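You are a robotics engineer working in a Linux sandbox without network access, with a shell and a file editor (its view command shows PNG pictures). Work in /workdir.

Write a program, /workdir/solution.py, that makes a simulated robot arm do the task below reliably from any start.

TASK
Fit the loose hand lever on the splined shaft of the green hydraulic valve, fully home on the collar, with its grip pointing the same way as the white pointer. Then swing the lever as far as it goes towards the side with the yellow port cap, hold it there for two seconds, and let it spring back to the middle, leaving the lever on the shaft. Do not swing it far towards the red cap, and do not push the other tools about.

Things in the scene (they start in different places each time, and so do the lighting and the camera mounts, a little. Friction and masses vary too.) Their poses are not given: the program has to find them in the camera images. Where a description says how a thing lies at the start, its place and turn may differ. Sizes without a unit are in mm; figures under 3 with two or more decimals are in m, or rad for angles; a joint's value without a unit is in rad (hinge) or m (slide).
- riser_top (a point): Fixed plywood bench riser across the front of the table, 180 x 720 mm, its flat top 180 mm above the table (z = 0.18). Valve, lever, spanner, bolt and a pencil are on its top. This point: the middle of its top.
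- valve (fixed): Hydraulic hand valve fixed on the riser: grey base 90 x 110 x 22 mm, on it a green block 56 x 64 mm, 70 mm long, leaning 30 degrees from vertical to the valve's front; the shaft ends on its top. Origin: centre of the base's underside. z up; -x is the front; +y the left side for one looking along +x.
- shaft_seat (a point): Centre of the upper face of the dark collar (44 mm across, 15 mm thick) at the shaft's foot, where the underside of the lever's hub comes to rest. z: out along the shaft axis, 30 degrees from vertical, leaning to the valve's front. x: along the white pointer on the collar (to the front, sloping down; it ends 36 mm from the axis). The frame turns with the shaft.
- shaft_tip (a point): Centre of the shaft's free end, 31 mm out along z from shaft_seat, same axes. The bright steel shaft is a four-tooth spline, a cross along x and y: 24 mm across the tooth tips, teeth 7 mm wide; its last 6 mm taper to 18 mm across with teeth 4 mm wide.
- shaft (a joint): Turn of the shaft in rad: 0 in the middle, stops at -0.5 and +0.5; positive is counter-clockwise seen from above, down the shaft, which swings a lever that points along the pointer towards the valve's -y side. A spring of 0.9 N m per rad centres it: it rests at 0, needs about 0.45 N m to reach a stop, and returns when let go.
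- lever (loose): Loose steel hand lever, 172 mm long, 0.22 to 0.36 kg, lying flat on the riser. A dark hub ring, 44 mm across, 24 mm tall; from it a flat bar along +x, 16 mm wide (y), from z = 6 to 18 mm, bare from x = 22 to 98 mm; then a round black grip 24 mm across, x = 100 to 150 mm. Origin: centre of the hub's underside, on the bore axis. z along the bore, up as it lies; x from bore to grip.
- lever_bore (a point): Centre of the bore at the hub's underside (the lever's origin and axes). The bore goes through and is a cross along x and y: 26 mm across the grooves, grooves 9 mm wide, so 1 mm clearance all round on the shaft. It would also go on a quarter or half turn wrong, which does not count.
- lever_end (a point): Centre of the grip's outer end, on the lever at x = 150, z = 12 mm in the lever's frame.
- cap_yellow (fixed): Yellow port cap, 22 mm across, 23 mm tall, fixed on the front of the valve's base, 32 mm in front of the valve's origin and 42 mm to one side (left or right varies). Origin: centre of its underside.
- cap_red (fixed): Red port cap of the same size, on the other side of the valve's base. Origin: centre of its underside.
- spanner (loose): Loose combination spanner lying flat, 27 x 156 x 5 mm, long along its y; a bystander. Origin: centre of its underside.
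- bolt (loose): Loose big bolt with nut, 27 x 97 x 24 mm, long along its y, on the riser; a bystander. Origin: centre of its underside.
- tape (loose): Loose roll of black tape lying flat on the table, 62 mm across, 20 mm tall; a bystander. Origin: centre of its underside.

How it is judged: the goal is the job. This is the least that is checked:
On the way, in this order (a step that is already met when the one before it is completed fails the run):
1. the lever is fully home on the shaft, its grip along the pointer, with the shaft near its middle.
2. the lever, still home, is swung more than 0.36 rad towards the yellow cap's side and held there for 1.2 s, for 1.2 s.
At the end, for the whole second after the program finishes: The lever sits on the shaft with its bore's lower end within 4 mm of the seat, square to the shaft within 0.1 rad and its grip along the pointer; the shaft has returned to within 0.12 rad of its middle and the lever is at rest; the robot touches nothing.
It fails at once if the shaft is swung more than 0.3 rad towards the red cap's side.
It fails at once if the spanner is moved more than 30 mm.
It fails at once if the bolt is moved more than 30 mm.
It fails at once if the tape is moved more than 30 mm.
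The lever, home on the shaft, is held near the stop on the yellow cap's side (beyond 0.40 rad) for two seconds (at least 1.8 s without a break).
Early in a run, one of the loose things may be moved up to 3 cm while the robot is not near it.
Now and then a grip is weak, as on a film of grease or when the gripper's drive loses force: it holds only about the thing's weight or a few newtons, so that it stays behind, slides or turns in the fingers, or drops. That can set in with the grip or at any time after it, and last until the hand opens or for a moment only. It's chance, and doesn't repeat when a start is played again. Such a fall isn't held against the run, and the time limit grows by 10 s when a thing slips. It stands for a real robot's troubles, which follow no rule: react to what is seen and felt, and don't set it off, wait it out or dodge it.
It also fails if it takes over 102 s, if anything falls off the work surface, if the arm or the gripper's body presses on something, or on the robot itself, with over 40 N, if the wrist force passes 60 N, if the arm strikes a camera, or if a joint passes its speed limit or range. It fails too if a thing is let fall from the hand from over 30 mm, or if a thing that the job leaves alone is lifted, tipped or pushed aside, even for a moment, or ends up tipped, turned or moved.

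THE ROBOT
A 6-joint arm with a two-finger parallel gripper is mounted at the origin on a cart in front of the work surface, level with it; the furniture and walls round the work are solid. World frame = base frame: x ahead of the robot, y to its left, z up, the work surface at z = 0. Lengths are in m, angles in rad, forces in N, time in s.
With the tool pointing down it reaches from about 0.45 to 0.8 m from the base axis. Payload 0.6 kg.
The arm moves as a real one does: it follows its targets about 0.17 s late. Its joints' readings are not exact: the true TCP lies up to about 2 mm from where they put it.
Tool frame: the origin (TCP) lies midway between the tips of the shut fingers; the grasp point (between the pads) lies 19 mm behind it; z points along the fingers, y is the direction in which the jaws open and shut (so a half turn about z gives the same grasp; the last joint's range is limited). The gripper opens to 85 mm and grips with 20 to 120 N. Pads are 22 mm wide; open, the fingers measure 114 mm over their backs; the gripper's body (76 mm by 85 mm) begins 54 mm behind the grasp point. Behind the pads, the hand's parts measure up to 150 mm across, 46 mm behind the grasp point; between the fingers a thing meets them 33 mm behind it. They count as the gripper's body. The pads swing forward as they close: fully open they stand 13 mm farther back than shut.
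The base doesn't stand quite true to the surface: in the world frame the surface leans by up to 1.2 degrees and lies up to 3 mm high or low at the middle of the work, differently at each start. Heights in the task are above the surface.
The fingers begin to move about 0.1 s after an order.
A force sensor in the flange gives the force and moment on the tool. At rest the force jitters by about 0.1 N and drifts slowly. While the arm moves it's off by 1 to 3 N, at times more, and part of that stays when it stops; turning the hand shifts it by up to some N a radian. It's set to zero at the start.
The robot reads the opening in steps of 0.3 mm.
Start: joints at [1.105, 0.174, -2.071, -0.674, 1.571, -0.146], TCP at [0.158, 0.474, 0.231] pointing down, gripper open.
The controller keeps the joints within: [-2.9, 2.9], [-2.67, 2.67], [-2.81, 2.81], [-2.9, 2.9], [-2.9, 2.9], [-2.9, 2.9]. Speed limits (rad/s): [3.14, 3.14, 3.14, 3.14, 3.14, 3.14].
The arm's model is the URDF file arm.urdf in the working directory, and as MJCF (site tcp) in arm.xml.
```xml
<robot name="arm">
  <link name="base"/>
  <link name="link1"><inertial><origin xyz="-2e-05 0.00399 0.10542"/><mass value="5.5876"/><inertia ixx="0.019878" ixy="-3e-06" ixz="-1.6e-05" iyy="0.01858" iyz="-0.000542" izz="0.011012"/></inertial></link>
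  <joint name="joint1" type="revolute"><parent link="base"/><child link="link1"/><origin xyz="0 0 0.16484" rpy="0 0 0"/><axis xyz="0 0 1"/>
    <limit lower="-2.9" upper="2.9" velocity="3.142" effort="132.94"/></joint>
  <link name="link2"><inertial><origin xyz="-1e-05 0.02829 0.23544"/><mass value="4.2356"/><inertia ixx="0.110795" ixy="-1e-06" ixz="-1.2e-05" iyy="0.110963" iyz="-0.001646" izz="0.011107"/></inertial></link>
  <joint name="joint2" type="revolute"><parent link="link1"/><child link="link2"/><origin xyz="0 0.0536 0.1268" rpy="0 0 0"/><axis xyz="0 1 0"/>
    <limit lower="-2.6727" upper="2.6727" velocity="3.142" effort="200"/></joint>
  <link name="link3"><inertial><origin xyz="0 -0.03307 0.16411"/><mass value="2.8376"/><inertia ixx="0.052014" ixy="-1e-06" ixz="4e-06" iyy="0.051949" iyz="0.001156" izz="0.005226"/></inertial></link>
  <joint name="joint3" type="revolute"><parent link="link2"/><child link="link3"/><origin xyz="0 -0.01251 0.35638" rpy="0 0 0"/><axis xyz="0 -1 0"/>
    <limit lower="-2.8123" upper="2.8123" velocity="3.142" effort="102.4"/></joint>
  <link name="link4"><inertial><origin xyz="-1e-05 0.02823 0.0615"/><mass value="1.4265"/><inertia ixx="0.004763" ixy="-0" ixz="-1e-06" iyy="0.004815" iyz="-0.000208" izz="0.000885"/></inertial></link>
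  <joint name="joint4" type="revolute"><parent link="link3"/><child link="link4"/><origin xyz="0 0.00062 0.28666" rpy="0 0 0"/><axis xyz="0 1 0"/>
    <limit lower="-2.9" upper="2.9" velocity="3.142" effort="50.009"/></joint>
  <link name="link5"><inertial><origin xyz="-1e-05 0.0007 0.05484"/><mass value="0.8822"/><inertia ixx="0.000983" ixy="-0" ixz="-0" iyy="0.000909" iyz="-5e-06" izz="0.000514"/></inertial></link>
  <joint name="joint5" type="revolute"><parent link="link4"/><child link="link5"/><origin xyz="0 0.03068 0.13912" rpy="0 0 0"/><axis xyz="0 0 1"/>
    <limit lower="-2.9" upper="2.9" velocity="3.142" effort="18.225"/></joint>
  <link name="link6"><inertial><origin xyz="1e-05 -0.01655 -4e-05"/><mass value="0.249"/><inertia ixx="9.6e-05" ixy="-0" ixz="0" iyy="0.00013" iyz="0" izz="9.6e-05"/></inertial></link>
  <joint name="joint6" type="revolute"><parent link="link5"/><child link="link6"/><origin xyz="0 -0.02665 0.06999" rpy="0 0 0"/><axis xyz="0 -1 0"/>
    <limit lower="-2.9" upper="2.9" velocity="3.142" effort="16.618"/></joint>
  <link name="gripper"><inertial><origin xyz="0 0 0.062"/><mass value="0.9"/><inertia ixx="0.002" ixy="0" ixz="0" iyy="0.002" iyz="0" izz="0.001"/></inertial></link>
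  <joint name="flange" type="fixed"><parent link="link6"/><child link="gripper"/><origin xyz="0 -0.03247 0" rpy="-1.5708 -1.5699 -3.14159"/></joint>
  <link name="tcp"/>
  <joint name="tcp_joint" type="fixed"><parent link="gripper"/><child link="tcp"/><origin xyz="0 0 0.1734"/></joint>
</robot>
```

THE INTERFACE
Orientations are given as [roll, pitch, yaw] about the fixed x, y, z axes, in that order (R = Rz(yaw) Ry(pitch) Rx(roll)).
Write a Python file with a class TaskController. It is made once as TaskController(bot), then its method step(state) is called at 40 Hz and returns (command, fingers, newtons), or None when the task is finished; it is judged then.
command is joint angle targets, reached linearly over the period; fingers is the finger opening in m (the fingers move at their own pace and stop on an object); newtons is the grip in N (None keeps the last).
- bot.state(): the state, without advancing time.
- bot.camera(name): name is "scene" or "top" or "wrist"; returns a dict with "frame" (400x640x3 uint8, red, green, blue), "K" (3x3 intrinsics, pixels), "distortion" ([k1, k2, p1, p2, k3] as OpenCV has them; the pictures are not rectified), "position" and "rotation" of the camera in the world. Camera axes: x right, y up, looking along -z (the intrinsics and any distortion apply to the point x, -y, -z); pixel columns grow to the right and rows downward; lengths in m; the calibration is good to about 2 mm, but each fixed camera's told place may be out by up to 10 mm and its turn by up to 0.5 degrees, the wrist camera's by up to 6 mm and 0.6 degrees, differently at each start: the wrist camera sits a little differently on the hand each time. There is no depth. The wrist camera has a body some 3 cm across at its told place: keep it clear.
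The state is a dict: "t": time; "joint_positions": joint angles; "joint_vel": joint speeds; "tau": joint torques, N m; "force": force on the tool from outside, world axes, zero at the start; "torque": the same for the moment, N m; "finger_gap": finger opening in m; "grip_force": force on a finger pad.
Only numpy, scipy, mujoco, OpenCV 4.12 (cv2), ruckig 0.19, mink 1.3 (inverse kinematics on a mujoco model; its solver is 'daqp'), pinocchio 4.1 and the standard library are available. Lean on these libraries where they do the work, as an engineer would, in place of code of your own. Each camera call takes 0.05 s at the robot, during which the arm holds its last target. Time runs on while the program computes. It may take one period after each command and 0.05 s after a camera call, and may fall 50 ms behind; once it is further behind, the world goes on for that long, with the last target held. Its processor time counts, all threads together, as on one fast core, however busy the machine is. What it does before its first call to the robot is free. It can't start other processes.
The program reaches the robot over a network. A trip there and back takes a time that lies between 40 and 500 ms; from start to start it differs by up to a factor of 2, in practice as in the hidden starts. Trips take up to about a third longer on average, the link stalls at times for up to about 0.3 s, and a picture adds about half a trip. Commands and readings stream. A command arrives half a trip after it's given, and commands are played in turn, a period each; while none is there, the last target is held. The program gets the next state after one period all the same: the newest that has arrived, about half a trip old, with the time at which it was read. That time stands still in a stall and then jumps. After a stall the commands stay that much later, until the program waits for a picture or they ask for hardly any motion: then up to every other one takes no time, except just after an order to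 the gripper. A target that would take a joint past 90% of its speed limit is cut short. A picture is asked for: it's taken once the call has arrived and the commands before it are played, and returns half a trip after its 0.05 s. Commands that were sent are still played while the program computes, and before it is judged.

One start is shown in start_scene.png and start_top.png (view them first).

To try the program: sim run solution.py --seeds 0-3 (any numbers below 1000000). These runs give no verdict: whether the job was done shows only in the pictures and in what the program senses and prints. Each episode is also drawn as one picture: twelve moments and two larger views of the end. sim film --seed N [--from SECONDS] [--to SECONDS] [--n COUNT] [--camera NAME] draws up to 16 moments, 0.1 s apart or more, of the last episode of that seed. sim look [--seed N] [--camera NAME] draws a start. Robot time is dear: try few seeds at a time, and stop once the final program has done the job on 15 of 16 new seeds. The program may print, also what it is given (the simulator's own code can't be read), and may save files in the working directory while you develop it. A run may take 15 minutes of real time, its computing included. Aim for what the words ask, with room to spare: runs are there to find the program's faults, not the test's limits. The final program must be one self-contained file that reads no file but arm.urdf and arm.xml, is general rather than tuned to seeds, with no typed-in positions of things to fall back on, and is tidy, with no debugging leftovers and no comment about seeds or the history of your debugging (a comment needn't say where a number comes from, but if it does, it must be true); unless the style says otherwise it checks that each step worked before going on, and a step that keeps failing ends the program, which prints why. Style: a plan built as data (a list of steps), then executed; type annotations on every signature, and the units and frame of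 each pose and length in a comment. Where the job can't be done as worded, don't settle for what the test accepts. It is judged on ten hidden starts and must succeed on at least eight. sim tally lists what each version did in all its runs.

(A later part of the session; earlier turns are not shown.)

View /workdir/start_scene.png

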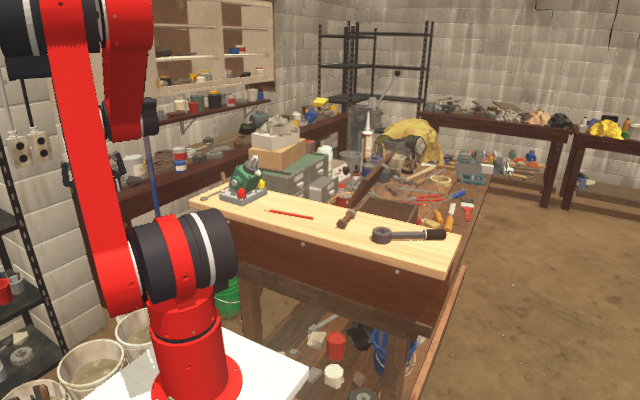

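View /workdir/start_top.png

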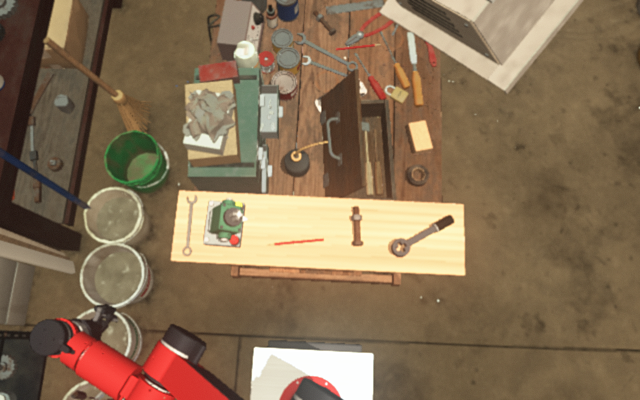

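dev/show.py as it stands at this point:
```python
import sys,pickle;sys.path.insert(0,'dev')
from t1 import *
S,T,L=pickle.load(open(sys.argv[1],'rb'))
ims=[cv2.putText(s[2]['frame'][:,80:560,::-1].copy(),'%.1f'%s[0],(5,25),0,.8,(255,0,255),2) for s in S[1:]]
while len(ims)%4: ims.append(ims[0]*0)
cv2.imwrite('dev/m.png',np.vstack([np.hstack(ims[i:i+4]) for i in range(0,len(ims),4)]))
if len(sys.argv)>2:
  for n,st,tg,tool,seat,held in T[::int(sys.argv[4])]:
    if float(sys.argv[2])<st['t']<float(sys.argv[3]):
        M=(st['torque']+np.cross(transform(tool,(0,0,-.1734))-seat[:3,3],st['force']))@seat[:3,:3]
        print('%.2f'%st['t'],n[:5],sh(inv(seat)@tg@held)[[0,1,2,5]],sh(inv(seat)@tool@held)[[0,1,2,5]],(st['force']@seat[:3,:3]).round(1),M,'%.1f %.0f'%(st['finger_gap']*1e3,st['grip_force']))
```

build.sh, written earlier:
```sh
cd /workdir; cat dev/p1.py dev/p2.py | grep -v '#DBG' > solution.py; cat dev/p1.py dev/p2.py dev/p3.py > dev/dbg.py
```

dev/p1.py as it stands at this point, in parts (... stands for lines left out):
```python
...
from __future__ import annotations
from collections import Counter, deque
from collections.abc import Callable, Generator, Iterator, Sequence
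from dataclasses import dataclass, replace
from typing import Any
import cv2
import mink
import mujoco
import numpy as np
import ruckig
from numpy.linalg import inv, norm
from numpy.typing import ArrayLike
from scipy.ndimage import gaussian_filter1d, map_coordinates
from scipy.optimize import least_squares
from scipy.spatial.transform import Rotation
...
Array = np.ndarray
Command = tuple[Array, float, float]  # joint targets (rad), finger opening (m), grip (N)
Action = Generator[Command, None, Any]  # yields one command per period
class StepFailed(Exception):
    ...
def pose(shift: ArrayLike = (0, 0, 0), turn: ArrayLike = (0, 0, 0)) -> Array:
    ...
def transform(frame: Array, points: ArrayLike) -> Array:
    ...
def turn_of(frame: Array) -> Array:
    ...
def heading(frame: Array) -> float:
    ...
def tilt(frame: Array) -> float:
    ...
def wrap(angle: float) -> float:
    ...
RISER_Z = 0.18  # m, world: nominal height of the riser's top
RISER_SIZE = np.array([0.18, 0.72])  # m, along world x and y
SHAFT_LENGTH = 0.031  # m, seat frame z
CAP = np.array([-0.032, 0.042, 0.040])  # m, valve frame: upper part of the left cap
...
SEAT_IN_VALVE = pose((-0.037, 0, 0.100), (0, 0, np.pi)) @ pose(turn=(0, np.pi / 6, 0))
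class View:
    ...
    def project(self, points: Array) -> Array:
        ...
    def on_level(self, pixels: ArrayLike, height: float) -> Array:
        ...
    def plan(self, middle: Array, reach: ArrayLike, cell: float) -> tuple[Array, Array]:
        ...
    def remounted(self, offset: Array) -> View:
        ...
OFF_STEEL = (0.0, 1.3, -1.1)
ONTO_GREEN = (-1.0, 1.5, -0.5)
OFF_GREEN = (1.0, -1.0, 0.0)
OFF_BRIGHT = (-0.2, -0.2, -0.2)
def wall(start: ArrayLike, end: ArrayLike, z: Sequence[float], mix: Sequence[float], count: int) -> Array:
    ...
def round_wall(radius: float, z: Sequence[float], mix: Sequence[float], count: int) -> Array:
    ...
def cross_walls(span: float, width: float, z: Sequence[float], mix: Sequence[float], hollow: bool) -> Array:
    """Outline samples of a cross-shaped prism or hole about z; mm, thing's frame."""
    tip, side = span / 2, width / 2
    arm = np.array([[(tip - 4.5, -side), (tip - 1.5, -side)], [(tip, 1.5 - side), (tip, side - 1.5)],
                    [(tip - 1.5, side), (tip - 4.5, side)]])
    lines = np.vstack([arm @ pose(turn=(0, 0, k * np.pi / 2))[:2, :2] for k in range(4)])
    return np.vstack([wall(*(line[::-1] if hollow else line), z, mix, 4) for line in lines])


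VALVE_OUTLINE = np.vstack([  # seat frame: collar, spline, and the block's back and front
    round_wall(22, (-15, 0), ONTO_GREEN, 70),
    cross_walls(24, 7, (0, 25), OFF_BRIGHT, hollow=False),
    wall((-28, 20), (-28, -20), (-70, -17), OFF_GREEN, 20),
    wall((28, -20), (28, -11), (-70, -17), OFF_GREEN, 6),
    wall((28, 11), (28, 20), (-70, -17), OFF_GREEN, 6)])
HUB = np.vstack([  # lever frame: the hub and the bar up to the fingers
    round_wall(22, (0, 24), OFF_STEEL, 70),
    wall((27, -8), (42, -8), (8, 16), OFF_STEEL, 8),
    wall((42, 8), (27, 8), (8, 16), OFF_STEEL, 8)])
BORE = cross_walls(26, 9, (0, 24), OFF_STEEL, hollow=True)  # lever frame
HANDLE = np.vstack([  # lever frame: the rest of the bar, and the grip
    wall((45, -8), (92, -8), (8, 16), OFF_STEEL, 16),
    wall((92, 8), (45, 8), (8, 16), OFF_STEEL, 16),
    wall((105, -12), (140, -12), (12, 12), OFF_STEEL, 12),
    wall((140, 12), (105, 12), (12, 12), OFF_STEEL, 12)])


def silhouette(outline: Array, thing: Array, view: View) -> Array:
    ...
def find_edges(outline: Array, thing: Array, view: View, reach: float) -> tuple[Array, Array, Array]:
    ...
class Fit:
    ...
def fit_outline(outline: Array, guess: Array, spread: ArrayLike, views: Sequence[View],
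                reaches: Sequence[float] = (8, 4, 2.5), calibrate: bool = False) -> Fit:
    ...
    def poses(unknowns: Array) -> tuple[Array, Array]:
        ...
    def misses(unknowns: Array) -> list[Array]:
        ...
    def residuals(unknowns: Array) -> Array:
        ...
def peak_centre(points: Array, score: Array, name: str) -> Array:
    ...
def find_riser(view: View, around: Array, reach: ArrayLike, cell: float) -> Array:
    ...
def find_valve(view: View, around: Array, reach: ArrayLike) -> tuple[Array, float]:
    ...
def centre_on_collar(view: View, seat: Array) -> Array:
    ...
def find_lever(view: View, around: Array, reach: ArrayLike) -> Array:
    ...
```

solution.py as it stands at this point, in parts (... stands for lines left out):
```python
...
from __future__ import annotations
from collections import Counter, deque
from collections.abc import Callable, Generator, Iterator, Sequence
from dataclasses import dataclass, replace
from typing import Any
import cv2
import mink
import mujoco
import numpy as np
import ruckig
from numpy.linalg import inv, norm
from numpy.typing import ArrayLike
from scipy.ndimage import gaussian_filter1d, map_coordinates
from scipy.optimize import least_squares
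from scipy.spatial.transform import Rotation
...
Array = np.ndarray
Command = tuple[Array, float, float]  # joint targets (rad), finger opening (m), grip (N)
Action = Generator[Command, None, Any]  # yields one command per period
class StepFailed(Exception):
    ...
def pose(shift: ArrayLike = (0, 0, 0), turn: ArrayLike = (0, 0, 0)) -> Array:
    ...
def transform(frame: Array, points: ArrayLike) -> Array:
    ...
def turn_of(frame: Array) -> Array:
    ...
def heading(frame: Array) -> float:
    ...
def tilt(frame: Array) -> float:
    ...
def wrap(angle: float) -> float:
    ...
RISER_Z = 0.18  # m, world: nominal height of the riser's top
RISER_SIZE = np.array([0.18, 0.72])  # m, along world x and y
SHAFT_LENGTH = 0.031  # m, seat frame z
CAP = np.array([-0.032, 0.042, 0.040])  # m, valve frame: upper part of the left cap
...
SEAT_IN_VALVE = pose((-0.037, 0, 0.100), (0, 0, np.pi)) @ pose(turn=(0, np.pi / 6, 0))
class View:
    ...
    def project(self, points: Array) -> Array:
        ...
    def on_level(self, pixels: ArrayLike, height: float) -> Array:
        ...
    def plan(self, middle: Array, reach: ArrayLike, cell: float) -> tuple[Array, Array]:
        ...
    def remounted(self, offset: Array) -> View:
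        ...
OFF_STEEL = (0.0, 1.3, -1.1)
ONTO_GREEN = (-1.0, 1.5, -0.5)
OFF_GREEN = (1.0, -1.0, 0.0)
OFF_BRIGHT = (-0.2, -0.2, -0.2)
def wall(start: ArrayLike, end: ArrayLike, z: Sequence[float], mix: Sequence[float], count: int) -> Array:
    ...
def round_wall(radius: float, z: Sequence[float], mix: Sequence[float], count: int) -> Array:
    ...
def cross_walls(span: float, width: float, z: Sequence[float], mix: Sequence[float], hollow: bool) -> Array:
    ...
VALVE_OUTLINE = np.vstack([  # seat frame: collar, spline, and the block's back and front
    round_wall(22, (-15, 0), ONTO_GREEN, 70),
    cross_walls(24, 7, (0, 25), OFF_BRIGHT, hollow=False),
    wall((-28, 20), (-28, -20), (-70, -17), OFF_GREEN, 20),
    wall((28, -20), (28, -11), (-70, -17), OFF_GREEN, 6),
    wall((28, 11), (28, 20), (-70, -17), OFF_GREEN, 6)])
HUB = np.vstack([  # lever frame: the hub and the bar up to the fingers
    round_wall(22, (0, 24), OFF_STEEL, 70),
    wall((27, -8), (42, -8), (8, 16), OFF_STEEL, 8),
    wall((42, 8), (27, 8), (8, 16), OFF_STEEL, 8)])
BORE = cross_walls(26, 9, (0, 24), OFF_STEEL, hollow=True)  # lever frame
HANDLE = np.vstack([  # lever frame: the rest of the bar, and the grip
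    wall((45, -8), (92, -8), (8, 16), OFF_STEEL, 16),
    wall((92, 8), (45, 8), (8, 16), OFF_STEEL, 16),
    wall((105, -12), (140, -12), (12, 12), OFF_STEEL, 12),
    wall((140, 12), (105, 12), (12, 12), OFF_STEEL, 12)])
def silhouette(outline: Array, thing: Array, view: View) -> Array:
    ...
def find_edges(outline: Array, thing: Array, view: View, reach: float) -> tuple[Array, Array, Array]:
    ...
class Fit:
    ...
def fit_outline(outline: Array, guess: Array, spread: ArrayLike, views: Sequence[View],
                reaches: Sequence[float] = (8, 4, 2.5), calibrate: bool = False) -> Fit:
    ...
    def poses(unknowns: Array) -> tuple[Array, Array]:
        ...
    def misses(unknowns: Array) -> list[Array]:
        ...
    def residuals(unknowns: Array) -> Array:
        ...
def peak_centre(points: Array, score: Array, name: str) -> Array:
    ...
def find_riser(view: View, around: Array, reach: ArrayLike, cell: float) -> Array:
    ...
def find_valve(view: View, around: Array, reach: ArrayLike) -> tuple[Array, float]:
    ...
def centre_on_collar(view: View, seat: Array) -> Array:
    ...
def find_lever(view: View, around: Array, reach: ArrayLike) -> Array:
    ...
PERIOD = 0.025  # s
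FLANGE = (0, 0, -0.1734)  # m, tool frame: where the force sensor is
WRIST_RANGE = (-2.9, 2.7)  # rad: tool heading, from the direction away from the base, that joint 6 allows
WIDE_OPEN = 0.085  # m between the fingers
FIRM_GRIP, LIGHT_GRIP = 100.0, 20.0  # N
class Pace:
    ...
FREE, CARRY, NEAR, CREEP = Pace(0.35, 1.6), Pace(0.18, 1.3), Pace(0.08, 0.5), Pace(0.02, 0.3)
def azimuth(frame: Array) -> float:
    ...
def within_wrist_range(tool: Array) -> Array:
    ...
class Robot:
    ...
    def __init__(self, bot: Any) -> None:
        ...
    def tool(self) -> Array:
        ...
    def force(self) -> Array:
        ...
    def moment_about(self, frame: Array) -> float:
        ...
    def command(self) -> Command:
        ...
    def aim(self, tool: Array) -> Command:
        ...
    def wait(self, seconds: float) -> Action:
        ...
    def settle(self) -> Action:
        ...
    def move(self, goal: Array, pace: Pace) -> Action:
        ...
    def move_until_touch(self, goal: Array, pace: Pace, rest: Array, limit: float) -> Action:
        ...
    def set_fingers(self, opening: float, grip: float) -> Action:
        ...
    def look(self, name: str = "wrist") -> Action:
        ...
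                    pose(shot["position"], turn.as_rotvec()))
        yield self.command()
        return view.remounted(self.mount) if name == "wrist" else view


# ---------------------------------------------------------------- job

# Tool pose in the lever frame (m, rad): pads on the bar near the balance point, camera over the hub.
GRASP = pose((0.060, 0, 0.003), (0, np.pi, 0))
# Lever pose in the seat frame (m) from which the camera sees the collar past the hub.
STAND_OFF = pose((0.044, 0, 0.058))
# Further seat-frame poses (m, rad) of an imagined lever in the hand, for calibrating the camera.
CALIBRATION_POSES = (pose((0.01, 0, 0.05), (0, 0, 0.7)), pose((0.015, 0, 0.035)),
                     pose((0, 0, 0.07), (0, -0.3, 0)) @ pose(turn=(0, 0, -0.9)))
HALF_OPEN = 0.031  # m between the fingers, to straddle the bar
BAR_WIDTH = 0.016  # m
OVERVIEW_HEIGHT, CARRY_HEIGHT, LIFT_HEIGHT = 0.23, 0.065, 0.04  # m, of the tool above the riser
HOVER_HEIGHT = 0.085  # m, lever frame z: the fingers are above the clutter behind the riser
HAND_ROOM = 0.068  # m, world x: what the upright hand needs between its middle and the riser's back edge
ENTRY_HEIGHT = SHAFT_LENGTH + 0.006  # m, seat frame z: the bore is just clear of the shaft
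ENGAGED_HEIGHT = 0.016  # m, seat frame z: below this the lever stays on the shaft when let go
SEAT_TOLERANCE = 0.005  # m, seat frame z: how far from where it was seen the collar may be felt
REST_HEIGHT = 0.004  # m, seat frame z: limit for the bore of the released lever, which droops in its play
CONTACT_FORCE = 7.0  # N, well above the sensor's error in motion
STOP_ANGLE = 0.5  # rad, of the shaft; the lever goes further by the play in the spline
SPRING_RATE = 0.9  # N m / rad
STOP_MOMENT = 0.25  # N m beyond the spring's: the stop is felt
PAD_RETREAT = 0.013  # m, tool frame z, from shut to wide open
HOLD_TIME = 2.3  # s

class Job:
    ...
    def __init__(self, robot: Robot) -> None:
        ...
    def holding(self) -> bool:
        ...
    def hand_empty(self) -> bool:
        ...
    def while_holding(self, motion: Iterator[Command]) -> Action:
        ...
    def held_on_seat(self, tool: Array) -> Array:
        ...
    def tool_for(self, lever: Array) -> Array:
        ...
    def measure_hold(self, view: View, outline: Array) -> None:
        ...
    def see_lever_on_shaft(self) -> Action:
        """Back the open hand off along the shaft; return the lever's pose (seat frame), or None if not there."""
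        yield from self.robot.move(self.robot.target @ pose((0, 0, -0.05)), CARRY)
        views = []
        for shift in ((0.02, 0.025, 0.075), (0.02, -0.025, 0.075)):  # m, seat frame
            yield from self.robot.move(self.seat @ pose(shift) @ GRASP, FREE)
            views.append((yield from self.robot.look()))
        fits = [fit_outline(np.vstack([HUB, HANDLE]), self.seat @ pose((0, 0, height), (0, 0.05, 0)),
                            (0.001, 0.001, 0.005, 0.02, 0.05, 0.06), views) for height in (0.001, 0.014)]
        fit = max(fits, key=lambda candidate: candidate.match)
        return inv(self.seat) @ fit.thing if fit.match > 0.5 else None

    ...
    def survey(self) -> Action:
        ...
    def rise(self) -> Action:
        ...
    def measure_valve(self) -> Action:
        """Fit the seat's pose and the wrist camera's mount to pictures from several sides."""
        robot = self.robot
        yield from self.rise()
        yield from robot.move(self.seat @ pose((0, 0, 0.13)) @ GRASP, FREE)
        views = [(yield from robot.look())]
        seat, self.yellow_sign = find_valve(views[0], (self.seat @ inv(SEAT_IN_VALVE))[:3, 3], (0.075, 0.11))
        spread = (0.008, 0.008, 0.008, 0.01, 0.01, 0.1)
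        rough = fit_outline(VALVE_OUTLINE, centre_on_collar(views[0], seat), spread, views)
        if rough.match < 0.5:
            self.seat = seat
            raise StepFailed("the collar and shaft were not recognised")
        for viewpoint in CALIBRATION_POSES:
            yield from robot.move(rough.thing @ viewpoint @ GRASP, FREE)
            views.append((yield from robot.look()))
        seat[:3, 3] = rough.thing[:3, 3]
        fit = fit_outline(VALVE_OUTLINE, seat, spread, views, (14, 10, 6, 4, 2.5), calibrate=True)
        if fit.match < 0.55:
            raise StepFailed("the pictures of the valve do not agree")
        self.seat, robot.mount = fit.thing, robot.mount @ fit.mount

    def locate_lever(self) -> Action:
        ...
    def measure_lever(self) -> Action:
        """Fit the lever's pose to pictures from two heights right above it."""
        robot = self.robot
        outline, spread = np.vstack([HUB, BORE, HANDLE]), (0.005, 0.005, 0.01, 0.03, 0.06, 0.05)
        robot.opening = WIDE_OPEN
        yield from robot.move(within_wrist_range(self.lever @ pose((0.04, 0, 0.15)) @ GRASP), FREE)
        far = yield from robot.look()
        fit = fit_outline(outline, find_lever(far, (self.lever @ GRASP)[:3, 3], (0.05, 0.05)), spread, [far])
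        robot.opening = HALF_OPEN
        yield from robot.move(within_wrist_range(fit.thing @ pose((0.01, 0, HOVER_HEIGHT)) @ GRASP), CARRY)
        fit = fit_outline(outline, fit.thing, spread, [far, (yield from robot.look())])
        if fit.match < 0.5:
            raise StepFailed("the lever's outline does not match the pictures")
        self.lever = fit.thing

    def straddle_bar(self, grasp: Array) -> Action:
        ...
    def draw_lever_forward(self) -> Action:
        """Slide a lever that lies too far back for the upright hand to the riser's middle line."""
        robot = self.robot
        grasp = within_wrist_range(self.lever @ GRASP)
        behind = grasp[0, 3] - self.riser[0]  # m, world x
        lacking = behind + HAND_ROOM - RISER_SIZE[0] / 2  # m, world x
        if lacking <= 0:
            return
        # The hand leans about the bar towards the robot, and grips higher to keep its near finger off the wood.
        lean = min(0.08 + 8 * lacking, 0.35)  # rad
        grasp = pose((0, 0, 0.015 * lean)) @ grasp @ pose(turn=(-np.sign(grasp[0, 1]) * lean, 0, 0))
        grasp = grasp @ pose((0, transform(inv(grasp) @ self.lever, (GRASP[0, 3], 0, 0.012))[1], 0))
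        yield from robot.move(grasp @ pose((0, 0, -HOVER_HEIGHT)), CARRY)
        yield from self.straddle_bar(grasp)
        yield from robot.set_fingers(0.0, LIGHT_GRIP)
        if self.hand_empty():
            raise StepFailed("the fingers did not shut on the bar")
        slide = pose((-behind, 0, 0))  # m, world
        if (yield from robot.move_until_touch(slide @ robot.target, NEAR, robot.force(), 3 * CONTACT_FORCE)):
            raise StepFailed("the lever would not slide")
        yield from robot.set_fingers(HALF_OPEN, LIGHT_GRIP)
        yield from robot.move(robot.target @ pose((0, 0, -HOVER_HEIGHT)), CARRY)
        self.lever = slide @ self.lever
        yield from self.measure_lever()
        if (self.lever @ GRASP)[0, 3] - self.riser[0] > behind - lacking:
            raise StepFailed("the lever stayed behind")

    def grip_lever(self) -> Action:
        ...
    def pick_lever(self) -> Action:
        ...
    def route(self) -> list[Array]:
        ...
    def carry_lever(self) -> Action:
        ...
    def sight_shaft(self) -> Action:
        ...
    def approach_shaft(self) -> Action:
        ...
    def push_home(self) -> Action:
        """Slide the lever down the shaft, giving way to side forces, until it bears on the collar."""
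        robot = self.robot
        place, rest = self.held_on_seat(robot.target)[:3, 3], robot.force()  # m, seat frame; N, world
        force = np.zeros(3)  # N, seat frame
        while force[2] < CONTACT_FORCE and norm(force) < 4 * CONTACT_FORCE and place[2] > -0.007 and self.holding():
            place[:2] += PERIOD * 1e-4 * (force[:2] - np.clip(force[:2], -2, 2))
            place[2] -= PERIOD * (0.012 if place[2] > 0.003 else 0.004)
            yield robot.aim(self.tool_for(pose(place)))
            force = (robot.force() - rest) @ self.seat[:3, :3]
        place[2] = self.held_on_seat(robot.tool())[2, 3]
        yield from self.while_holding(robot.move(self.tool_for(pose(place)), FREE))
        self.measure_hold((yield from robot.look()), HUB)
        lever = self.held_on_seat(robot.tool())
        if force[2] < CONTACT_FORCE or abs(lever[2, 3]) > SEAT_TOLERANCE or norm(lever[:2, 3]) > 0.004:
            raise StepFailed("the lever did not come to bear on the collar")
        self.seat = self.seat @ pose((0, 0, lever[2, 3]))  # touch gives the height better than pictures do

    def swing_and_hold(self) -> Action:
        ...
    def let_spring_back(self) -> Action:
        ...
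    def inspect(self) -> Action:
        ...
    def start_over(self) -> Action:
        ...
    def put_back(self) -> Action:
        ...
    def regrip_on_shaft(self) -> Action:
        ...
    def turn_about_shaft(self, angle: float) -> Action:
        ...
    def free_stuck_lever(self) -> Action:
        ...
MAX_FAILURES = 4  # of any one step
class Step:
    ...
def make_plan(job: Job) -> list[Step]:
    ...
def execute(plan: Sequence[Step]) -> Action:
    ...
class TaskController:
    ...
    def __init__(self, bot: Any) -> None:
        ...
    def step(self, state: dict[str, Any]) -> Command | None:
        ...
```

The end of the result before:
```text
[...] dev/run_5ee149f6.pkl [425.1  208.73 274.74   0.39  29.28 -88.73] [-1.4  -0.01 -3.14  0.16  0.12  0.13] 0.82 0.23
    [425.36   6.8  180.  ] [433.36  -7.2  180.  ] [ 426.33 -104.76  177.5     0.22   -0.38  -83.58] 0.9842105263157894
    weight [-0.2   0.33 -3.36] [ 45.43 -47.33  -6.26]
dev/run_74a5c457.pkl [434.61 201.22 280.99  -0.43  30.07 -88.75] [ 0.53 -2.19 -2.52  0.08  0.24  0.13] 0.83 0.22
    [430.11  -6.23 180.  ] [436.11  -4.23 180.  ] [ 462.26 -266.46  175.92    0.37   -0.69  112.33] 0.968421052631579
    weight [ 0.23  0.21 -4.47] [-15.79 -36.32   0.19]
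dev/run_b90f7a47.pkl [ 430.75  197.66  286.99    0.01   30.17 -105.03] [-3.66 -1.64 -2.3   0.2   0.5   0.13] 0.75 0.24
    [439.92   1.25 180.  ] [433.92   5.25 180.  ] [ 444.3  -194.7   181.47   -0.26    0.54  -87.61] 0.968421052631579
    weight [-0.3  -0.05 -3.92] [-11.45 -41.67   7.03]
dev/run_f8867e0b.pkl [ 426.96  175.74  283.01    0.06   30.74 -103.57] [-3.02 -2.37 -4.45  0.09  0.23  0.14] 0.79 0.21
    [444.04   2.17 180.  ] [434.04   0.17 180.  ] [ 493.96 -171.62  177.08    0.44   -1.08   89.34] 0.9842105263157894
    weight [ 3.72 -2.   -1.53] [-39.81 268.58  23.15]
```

```bash
cd /workdir; python3 - <<'E'
import pickle,glob,numpy as np
np.set_printoptions(precision=1,suppress=True)
for f in sorted(glob.glob('dev/run_*.pkl'))[:4]:
    S,T,L=pickle.load(open(f,'rb'))
    a=[x for x in T if x[0]=='pick lever' and x[1]['finger_gap']>.04][-12:];b=[x for x in T if x[0]=='carry lever'][:10]
    m=lambda r,k:np.mean([x[1][k]@x[3][:3,:3] for x in r],0)
    F=m(b,'force')-m(a,'force');M=m(b,'torque')-m(a,'torque');print(F,M*1e3,'com x',60+M[1]/F[2]*1e3)
E
```

```text
[-0.1  0.2  4.1] [ -4.3 -80.7  -4.8] com x 40.092745559400065
[ 0.4 -0.2  3.5] [ 25.5 -62.7  -7.5] com x 41.82800778887288
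[ 0.  -0.4  3.9] [-19.2 -78.8  -3.7] com x 39.89063289988262
[-0.3  0.2  3.7] [-15.4 -72.8  -2.4] com x 40.552619016407874
```

```bash
cd /workdir; cat > dev/ed.py <<'E'
def cut(s,a,b,new):
    i=s.index(a);j=s.index(b,i) if b else len(s);return s[:i]+new+s[j:]
def rep(s,a,b):
    assert a in s,a;return s.replace(a,b)
E
cd dev; python3 - <<'E'
from ed import *
s=open('p1.py').read()
s=cut(s,"HUB = np.vstack","BORE =","HUB = round_wall(22, (0, 24), OFF_STEEL, 70)  # lever frame\n")
s=rep(s,"the rest of the bar, and the grip","the bar and the grip")
s=rep(s,"(45, -8), (92, -8), (8, 16), OFF_STEEL, 16","(28, -8), (92, -8), (8, 16), OFF_STEEL, 24")
s=rep(s,"(92, 8), (45, 8), (8, 16), OFF_STEEL, 16","(92, 8), (28, 8), (8, 16), OFF_STEEL, 24")
open('p1.py','w').write(s)
s=open('p2.py').read()
s=rep(s,"pose((0.060, 0, 0.003)","pose((0.044, 0, 0.003)")
s=rep(s,"camera over the hub","camera on the hub's side")
s=rep(s,"pose((0.044, 0, 0.058))","pose((0.056, 0, 0.055))")
s=cut(s,"CALIBRATION_POSES =","HALF_OPEN",'''CALIBRATION_POSES = (pose((0.022, 0.01, 0.05), (0, 0, 0.7)), pose((0.03, 0, 0.035)),
                     pose((0.01, -0.012, 0.07), (0, -0.3, 0)) @ pose(turn=(0, 0, -0.9)))
''')
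s=rep(s,"pose((0, 0, 0.13))","pose((0.016, 0, 0.13))")
s=rep(s,"(0.02, 0.025, 0.075), (0.02, -0.025, 0.075)","(0.04, 0.025, 0.075), (0.04, -0.025, 0.075)")
s=rep(s,"pose((0.04, 0, 0.15))","pose((0.055, 0, 0.15))")
s=rep(s,"pose((0.01, 0, HOVER","pose((0.02, 0, HOVER")
s=rep(s,"HAND_ROOM = 0.068","HAND_ROOM = 0.060")
open('p2.py','w').write(s)
E
cd ..; sh dev/build.sh; mkdir -p dev/old; mv dev/run_* dev/old; sim run dev/dbg.py --seeds 2,52 | grep -v -e block -e score
```

```text
seed 2: ran (70.66 s, 0.67 s of it while the program computed)
  peaks (forces smoothed over 0.04 s; joint_speed as a share of its limit): {'wrist_N': 25.4, 'joint_speed': 0.66}
  printed:
    0.0 == survey 
    0.4 [0.44 0.   0.18] [ 438.13  177.21  280.      0.     30.   -103.1 ] 1.0
    0.4 == measure valve 
    4.7 [ 428.34  173.87  280.      0.     30.   -108.65] 1.0 [ 428.47  174.07  277.74    2.02   30.42 -103.6 ] 0.8533
    12.4 valve [ 426.96  175.72  283.07    1.11   30.71 -103.58] [-3.46 -2.62 -4.54  0.02  0.33  0.22] 0.82
    12.4 == locate lever 
    14.8 riser [434.04  -1.83 180.  ]
    14.8 == measure lever 
    17.8 lever [ 492.62 -172.17  175.05    0.53   -0.04   89.25] 1.0
    20.3 lever [ 493.37 -171.64  177.      0.69   -0.96   89.26] 0.9895
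    20.3 == draw lever forward 
    25.9 draw 0.3195 0.0169 [-2.68  0.6   0.37]
    32.1 lever [ 432.06 -172.09  175.32    0.67   -0.1    89.36] 1.0
    34.7 lever [ 432.8  -171.56  177.06    0.85   -1.14   89.32] 1.0
    34.7 == pick lever 
    39.7 grip 0.013 101.5079
    42.0 hold [-0.01 -1.1  -0.88  0.   -0.2  -0.13] 0.9153 100.755
    42.0 == carry lever 
    44.8 == sight shaft 
    47.4 hold [ 0.45 -0.   -0.45 -0.05 -0.76 -0.06] 0.7458 100.8247
    47.4 align [-0.22  0.14 -0.    0.   -0.    0.  ] 0.74
    47.4 == approach shaft 
    49.2 == push home 
    53.2 pushed [ 0.  -0.  -1.8] [ 3.15 -3.58  8.75] [ 0.05  0.69  1.31  0.16 -0.04  0.06]
    55.3 hold [-0.47  0.07  0.84 -0.    0.89  0.  ] 0.8143 101.5656
    55.3 home [-0.44  0.23  2.28  0.02  0.89  0.  ] [2.39 1.32 5.81]
    55.3 == swing and hold 
    61.0 held 0.6509 0.6408 0.9309 -0.0112
    61.0 == let spring back 
    64.0 == inspect 
    69.0 on shaft [-0.51  0.84  2.14 -1.43  4.13  0.79] 0.838
    Done: the lever is fitted, was held at the yellow stop and is back in the middle.
    dev/run_f8867e0b.pkl
    peak push home 53.75 [-17.87 -14.86  12.12]
seed 52: ran (63.94 s, 0.66 s of it while the program computed)
  peaks (forces smoothed over 0.04 s; joint_speed as a share of its limit): {'wrist_N': 21.72, 'joint_speed': 0.7}
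  printed:
    0.0 == survey 
    0.3 [ 0.44 -0.01  0.18] [ 439.81  145.99  280.      0.     30.   -105.16] 1.0
    0.3 == measure valve 
    4.3 [ 436.94  149.14  280.     -0.     30.   -103.01] 1.0 [ 436.3   160.01  271.74   -1.13   29.49 -105.56] 0.9533
    10.6 valve [ 436.51  159.32  280.7    -0.77   29.82 -105.59] [-1.81 -1.26 -6.62  0.21  0.38  0.1 ] 0.76
    10.6 == locate lever 
    12.7 riser [435.85   1.06 180.  ]
    12.7 == measure lever 
    15.6 lever [ 498.73 -263.88  175.64    0.43    0.26   82.44] 0.9789
    17.6 lever [ 499.07 -263.62  176.32    0.51   -0.47   82.45] 0.9789
    17.6 == draw lever forward 
    22.9 draw 0.35 0.0175 [1.9  0.55 1.26]
    29.3 lever [ 429.4  -264.03  176.02    0.36    0.28   82.59] 1.0
    31.4 lever [ 429.74 -263.82  176.84    0.39   -0.37   82.58] 1.0
    31.4 == pick lever 
    36.0 grip 0.0133 101.9113
    38.0 hold [ 0.03 -0.75  0.16  0.06 -0.67  0.06] 0.9237 101.3483
    38.0 == carry lever 
    40.9 == sight shaft 
    42.9 hold [ 0.35 -0.04 -0.35  0.03 -0.71 -0.01] 0.7712 101.3919
    42.9 align [-0.35 -0.01 -0.01 -0.   -0.    0.  ] 0.94
    42.9 == approach shaft 
    44.6 == push home 
    48.5 pushed [ 0.   0.  -1.2] [ 1.8  -2.2   7.03] [-0.07  0.81  1.88  0.17 -0.03  0.05]
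    50.1 hold [-0.41  0.06  0.38  0.02  1.15 -0.  ] 0.8571 102.175
    50.1 home [-0.46  0.08  2.29  0.02  1.16  0.01] [0.77 0.54 5.95]
    50.1 == swing and hold 
    55.5 held 0.6385 0.6308 0.7877 -0.0004
    55.5 == let spring back 
    58.3 == inspect 
    62.4 on shaft [-0.72  0.75  2.6   0.07  5.07  0.81] 0.9718
    Done: the lever is fitted, was held at the yellow stop and is back in the middle.
    dev/run_eb49721f.pkl
    peak let spring back 55.8667 [-16.44 -10.28  11.44]
seed 2 drawn, picture: /workdir/pics/film_11_2.png
seed 52 drawn, picture: /workdir/pics/film_11_52.png
2 run
```

```bash
cd /workdir; cat > dev/peaks.py <<'E'
import pickle,sys,numpy as np,itertools
for f in sys.argv[1:]:
    S,T,L=pickle.load(open(f,'rb'))
    print(f[-12:-4],' '.join('%s:%.0f'%(k[:9],max(np.linalg.norm(x[1]['force']) for x in g)) for k,g in itertools.groupby(T,lambda x:x[0])))
E
python3 dev/peaks.py dev/run_*; python3 dev/show.py dev/run_f8867e0b.pkl
```

View /workdir/dev/m.png

```text
eb49721f survey:0 measure v:3 locate le:3 measure l:3 draw leve:7 pick leve:5 carry lev:4 sight sha:4 approach :3 push home:21 swing and:21 let sprin:23 inspect:3
f8867e0b survey:0 measure v:3 locate le:3 measure l:4 draw leve:5 pick leve:7 carry lev:6 sight sha:5 approach :5 push home:26 swing and:18 let sprin:20 inspect:2
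```

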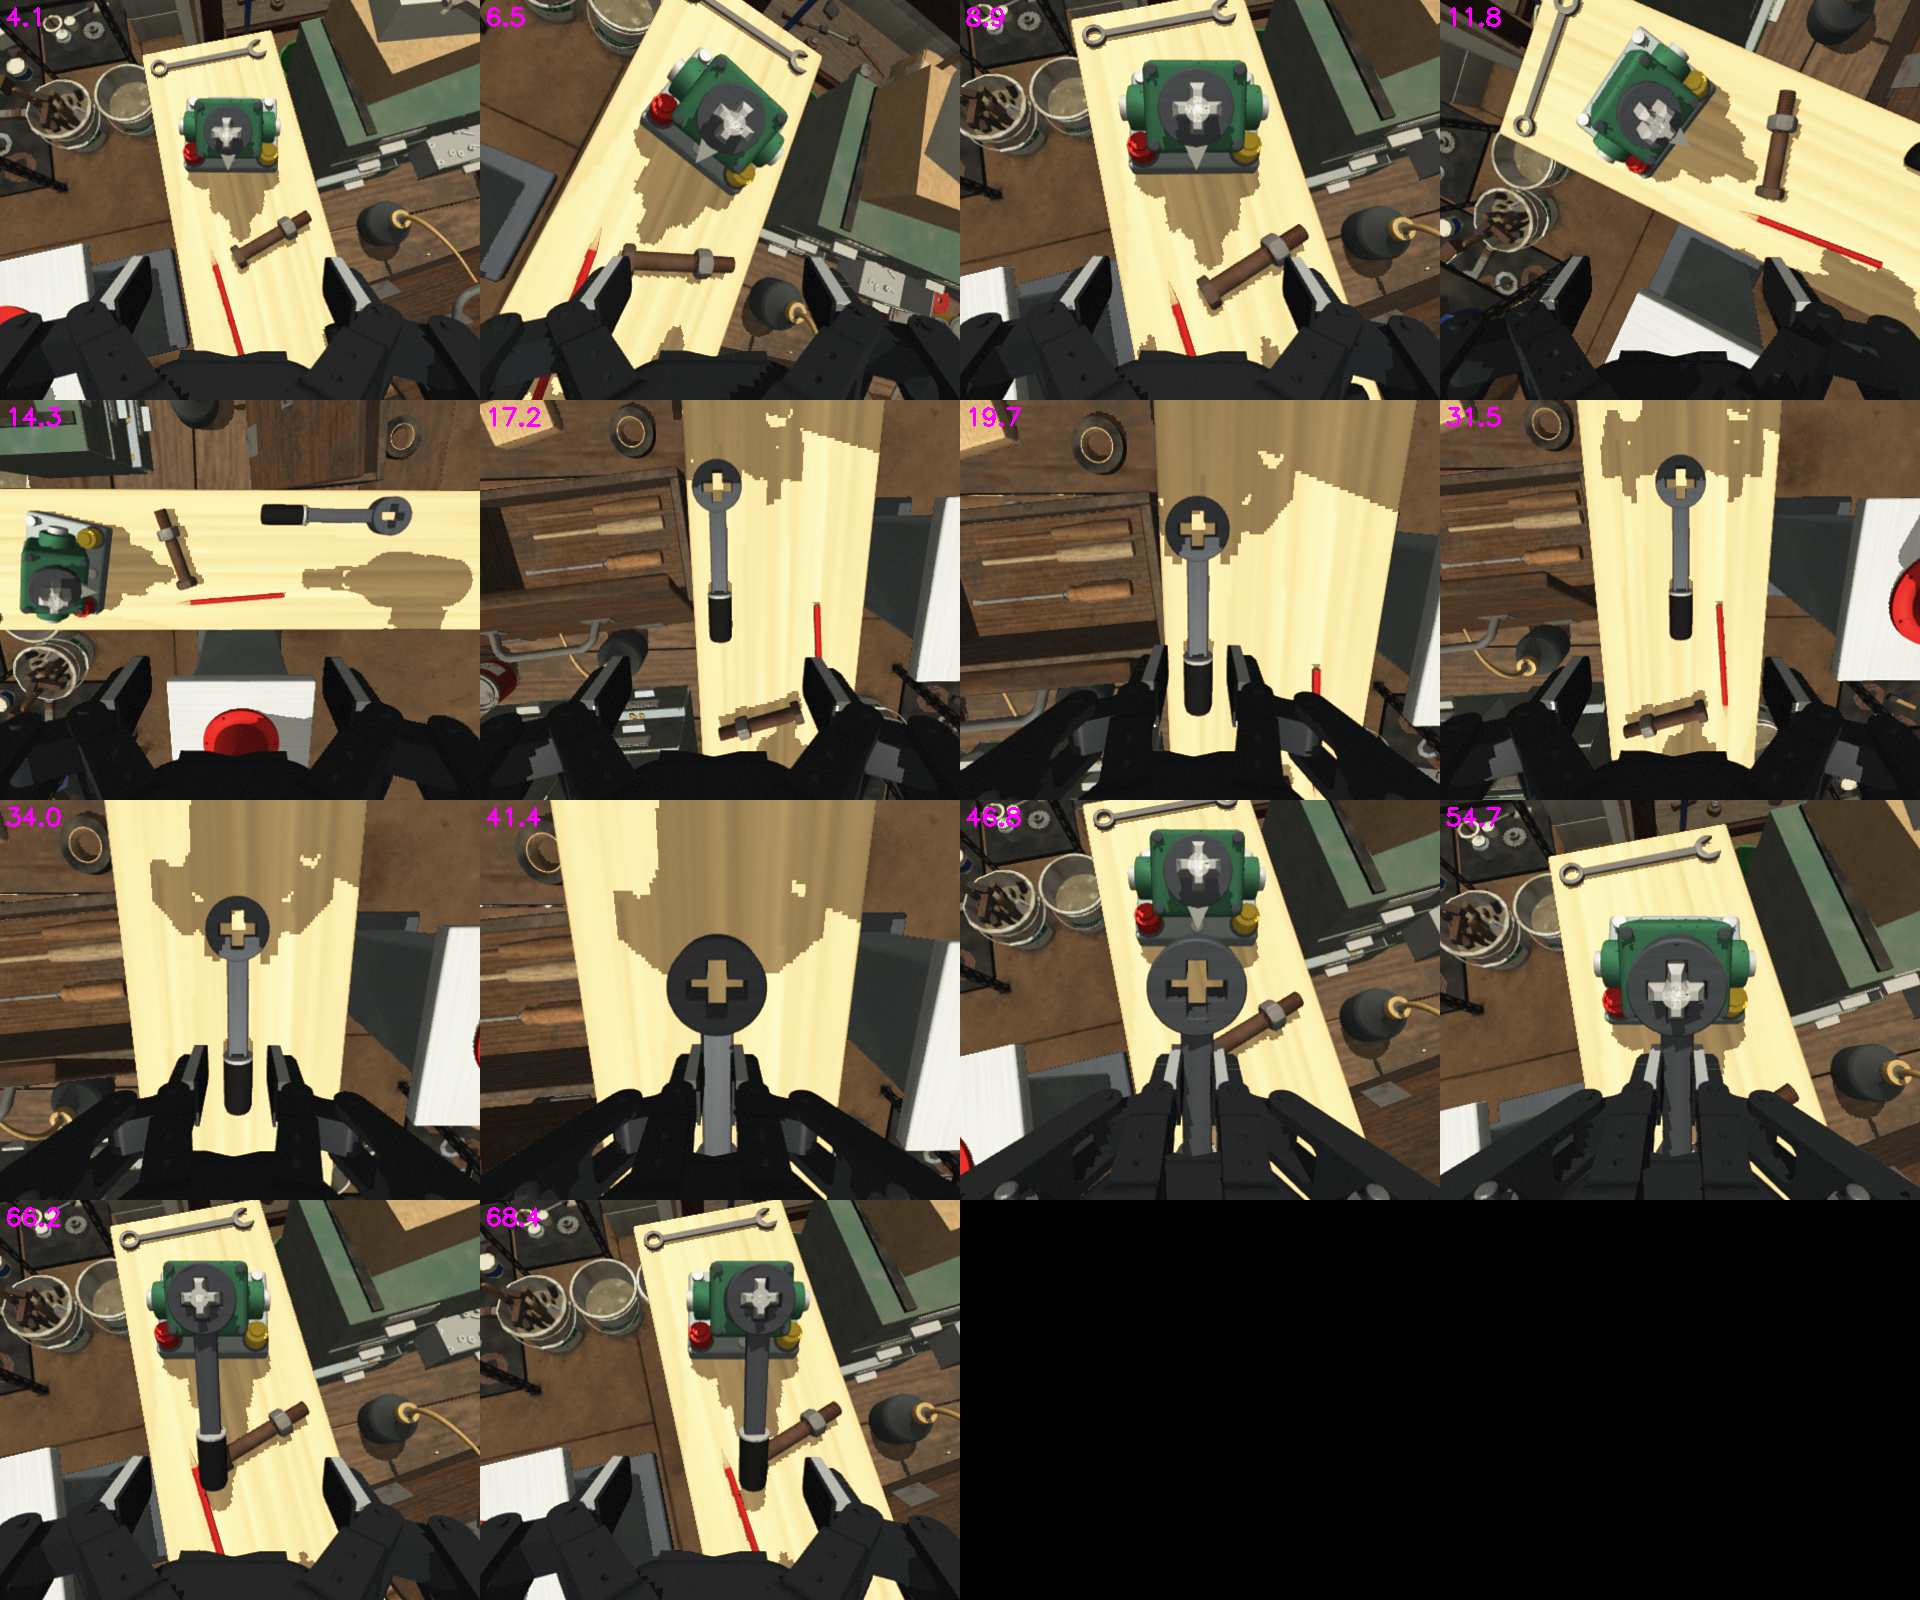

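```bash
cd /workdir/dev; python3 - <<'E'
from ed import *
s=open('p2.py').read()
s=rep(s,"        slide = pose((-behind, 0, 0))  # m, world\n","        away = np.sign(grasp[1, 3] - self.seat[1, 3])  # along world y, from the valve and the tools near it\n        slide = pose((lacking + 0.01) * np.array([-1, 0.3 * away, 0]))  # m, world\n")
s=rep(s,"upright hand to the riser's middle line","upright hand towards the robot")
s=rep(s,"(0.012 if place[2] > 0.003 else 0.004)","(0.013 if place[2] > 0.004 else 0.003)")
s=rep(s,"CONTACT_FORCE = 7.0","CONTACT_FORCE = 6.0")
s=rep(s,"place[2] > -0.007","place[2] > -0.006")
open('p2.py','w').write(s)
E
cd ..; sh dev/build.sh
cat dev/dbg.py - > dev/faultA.py <<'E'
C=Counter()
def hook(s,c):
    C[STEP[0]]+=1
    if STEP[0]=='carry lever' and 25<C[STEP[0]] and C['pick']==0: C['drop']=1
    if C['drop']==1:
        C['pick']+=1
        if C['pick']<14: return c[0],.03,c[2]
    if 40<C['swing and hold'] and not C['over']:
        if c[1]>0: C['over']=1
        else: return c[0],.035,c[2]
    return c
TaskController.hook=hook
E
cat dev/dbg.py - > dev/faultB.py <<'E'
C=Counter();_s=Job.sight_shaft
def sight(s):
    yield from _s(s)
    C['n']+=1
    if C['n']==1: s.seat=s.seat@pose((0.003,0.0035,0))
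    if C['n']==2: raise StepFailed('injected')
Job.sight_shaft=sight
E
(sim run dev/faultA.py --seeds 6; sim run dev/faultB.py --seeds 37) | grep -v -e block -e score; python3 dev/peaks.py dev/run_*
```

```text
seed 6: ran (91.87 s, 0.8 s of it while the program computed)
  peaks (forces smoothed over 0.04 s; joint_speed as a share of its limit): {'wrist_N': 21.13, 'joint_speed': 0.53}
  printed:
    0.0 == survey 
    0.3 [0.44 0.   0.18] [443.33 122.84 280.     0.    30.   -95.56] -1.0
    0.3 == measure valve 
    4.6 [ 395.45  137.46  280.      0.     30.   -151.09] -1.0 [ 388.9   135.58  285.44    1.41   30.   -148.24] 0.1667
    Step 'measure valve' failed: the collar and shaft were not recognised.
    4.6 == measure valve RECOVER
    7.6 [442.5   99.45 280.     0.    30.   -95.34] 1.0 [444.81 125.   283.44  -1.31  31.12 -97.86] 0.6467
    15.4 valve [442.16 125.82 287.77  -1.07  30.57 -95.95] [-3.31  1.45 -1.73  0.26  0.46 -0.02] 0.6067
    15.4 == locate lever 
    17.5 riser [437.1   -3.39 180.  ]
    17.5 == measure lever 
    20.8 lever [ 425.61 -297.68  185.22    0.84    1.4    49.87] 1.0
    22.8 lever [ 426.15 -297.27  186.54    1.05    0.4    49.84] 0.9947
    22.8 == draw lever forward 
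    22.8 == pick lever 
    27.4 grip 0.0127 100.5611
    29.3 hold [ 0.2   0.12 -0.51  0.01 -0.44  0.14] 0.9153 99.8422
    29.3 == carry lever 
    Step 'carry lever' failed: the lever has slipped in the fingers.
    30.4 == carry lever RECOVER
    32.8 == locate lever 
    35.5 riser [437.1   -3.39 180.  ]
    35.5 == measure lever 
    38.7 lever [ 404.25 -294.52  185.76    0.92    1.64   51.89] 1.0
    40.8 lever [ 404.84 -294.09  187.      1.03    0.55   51.87] 1.0
    40.8 == draw lever forward 
    40.8 == pick lever 
    45.5 grip 0.0127 100.5393
    47.3 hold [ 0.28  0.1  -0.68  0.01 -0.73  0.21] 0.9153 99.8179
    47.3 == carry lever 
    50.7 == sight shaft 
    53.2 hold [-0.17 -0.05  0.08  0.03  0.4  -0.01] 0.8729 99.8743
    53.2 align [-0.33 -0.01 -0.   -0.   -0.   -0.  ] 0.7533
    53.2 == approach shaft 
    54.9 == push home 
    58.5 pushed [ 0.  -0.   0.7] [-0.35 -1.13  6.13] [-0.2   0.83  3.17  0.18 -0.03  0.06]
    60.4 hold [ 0.01  0.03  0.    0.02  0.31 -0.  ] 0.8571 100.7869
    60.4 home [-0.09 -0.05  3.12  0.01  0.33  0.01] [-1.98  0.36  6.44]
    60.4 == swing and hold 
    Step 'swing and hold' failed: the lever has slipped in the fingers.
    61.8 == swing and hold RECOVER
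    67.9 on shaft [-0.51  0.8   2.25 -0.1   4.11  0.69] 0.8592
    72.9 grip 0.0127 98.7397
    74.2 == push home 
    76.0 pushed [ 0.  -0.  -1.4] [ 0.55 -0.73  6.1 ] [-0.18  0.78  0.93  0.17 -0.03  0.06]
    77.8 hold [ 0.36  0.19 -0.62  0.03  0.82 -0.  ] 0.8429 98.9982
    77.8 home [0.27 0.09 0.24 0.02 0.84 0.  ] [-1.95  0.56  7.08]
    77.8 == swing and hold 
    83.2 held 0.634 0.6275 0.7043 0.0769
    83.2 == let spring back 
    86.0 == inspect 
    90.3 on shaft [-0.57  0.81  1.95 -0.01  4.3   0.68] 0.9085
    Done: the lever is fitted, was held at the yellow stop and is back in the middle.
    dev/run_9340c7e0.pkl
    peak let spring back 83.5917 [-18.77  -4.84  15.82]
seed 6 drawn, picture: /workdir/pics/film_12_6.png
1 run
seed 37: ran (97.97 s, 0.85 s of it while the program computed)
  peaks (forces smoothed over 0.04 s; joint_speed as a share of its limit): {'wrist_N': 22.38, 'joint_speed': 0.52}
  printed:
    0.0 == survey 
    0.5 [0.44 0.01 0.18] [432.36 188.48 280.     0.    30.   -87.79] 1.0
    0.5 == measure valve 
    4.8 [423.72 187.55 280.     0.    30.   -91.27] 1.0 [422.91 193.21 271.45   1.61  29.4  -87.45] 0.84
    12.5 valve [423.67 190.18 276.55   0.52  29.22 -87.66] [-0.91  0.65 -5.8  -0.1   0.33  0.16] 0.8
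    12.5 == locate lever 
    15.2 riser [436.09  -6.03 180.  ]
    15.2 == measure lever 
    19.1 lever [ 376.35 -226.14  182.27   -0.54    0.97  -46.7 ] 0.9842
    21.6 lever [ 376.55 -226.85  183.25   -0.46    0.14  -46.65] 0.9421
    21.6 == draw lever forward 
    21.6 == pick lever 
    26.6 grip 0.0133 100.9471
    28.9 hold [ 2.92 -1.49 -0.75  0.03 -1.66  0.18] 0.9237 100.2562
    28.9 == carry lever 
    31.6 == sight shaft 
    34.1 hold [-0.03  0.01 -0.01 -0.02  0.05  0.2 ] 0.8644 100.2928
    34.1 align [-0.44 -0.   -0.01  0.   -0.   -0.  ] 0.7733
    34.1 == approach shaft 
    36.0 == push home 
    37.1 pushed [ 0.   -0.   23.35] [ 0.27 -0.62  6.57] [-0.41  1.19 32.85  0.26 -0.01  0.09]
    39.1 hold [-0.13  0.04  0.1   0.    0.49  0.  ] 0.6143 100.9921
    39.1 home [-0.08 -0.1  32.8  -0.03  0.49 -0.01] [-1.45 -0.24  5.63]
    Step 'push home' failed: the lever did not come to bear on the collar.
    39.1 == push home RECOVER
    39.8 == sight shaft 
    42.0 hold [ 0.13 -0.02 -0.18 -0.02 -0.48  0.09] 0.8559 100.301
    42.0 align [-3.02 -3.5  -0.01 -0.   -0.   -0.  ] 0.7733
    Step 'sight shaft' failed: injected.
    42.0 == sight shaft RECOVER
    51.9 == locate lever 
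    55.7 riser [436.09  -6.03 180.  ]
    55.7 == measure lever 
    59.7 lever [ 383.84 -222.52  182.08   -0.31    1.09  -57.59] 1.0
    62.2 lever [ 383.99 -223.47  183.49   -0.5    -0.13  -57.56] 0.9947
    62.2 == draw lever forward 
    62.2 == pick lever 
    67.3 grip 0.0133 101.6503
    69.5 hold [ 1.16 -1.07 -0.57  0.05 -0.84 -0.04] 0.9237 101.1864
    69.5 == carry lever 
    72.3 == sight shaft 
    74.8 hold [-0.07  0.03  0.13  0.02  0.14  0.07] 0.8729 101.1625
    74.8 align [ 0.01 -0.01 -0.01  0.   -0.   -0.  ] 0.8067
    74.8 == approach shaft 
    76.6 == push home 
    80.5 pushed [-0.   -0.   -0.27] [ 0.67 -1.44  6.11] [ 0.03  0.66  2.45  0.14 -0.04  0.04]
    82.5 hold [ 0.01  0.06 -0.11  0.01  0.42 -0.  ] 0.8571 101.9313
    82.5 home [ 0.01  0.06  2.34  0.01  0.42 -0.  ] [0.87 1.49 6.69]
    82.5 == swing and hold 
    88.2 held 0.6486 0.6387 0.9225 0.0725
    88.2 == let spring back 
    91.2 == inspect 
    96.2 on shaft [-0.78  0.98  2.66 -0.56  5.07  0.73] 0.9366
    Done: the lever is fitted, was held at the yellow stop and is back in the middle.
    dev/run_9dfdcb61.pkl
    peak push home 37.625 [ -3.47 -15.    18.12]
seed 37 drawn, picture: /workdir/pics/film_13_37.png
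1 run
9340c7e0 survey:0 measure v:4 locate le:5 measure l:8 pick leve:9 carry lev:9 locate le:9 measure l:8 pick leve:9 carry lev:9 sight sha:4 approach :2 push home:11 swing and:7 push home:12 swing and:24 let sprin:25 inspect:4
9dfdcb61 survey:0 measure v:4 locate le:5 measure l:5 pick leve:10 carry lev:5 sight sha:4 approach :4 push home:24 sight sha:6 locate le:5 measure l:5 pick leve:5 carry lev:5 sight sha:4 approach :4 push home:17 swing and:15 let sprin:16 inspect:3
eb49721f survey:0 measure v:3 locate le:3 measure l:3 draw leve:7 pick leve:5 carry lev:4 sight sha:4 approach :3 push home:21 swing and:21 let sprin:23 inspect:3
f8867e0b survey:0 measure v:3 locate le:3 measure l:4 draw leve:5 pick leve:7 carry lev:6 sight sha:5 approach :5 push home:26 swing and:18 let sprin:20 inspect:2
```

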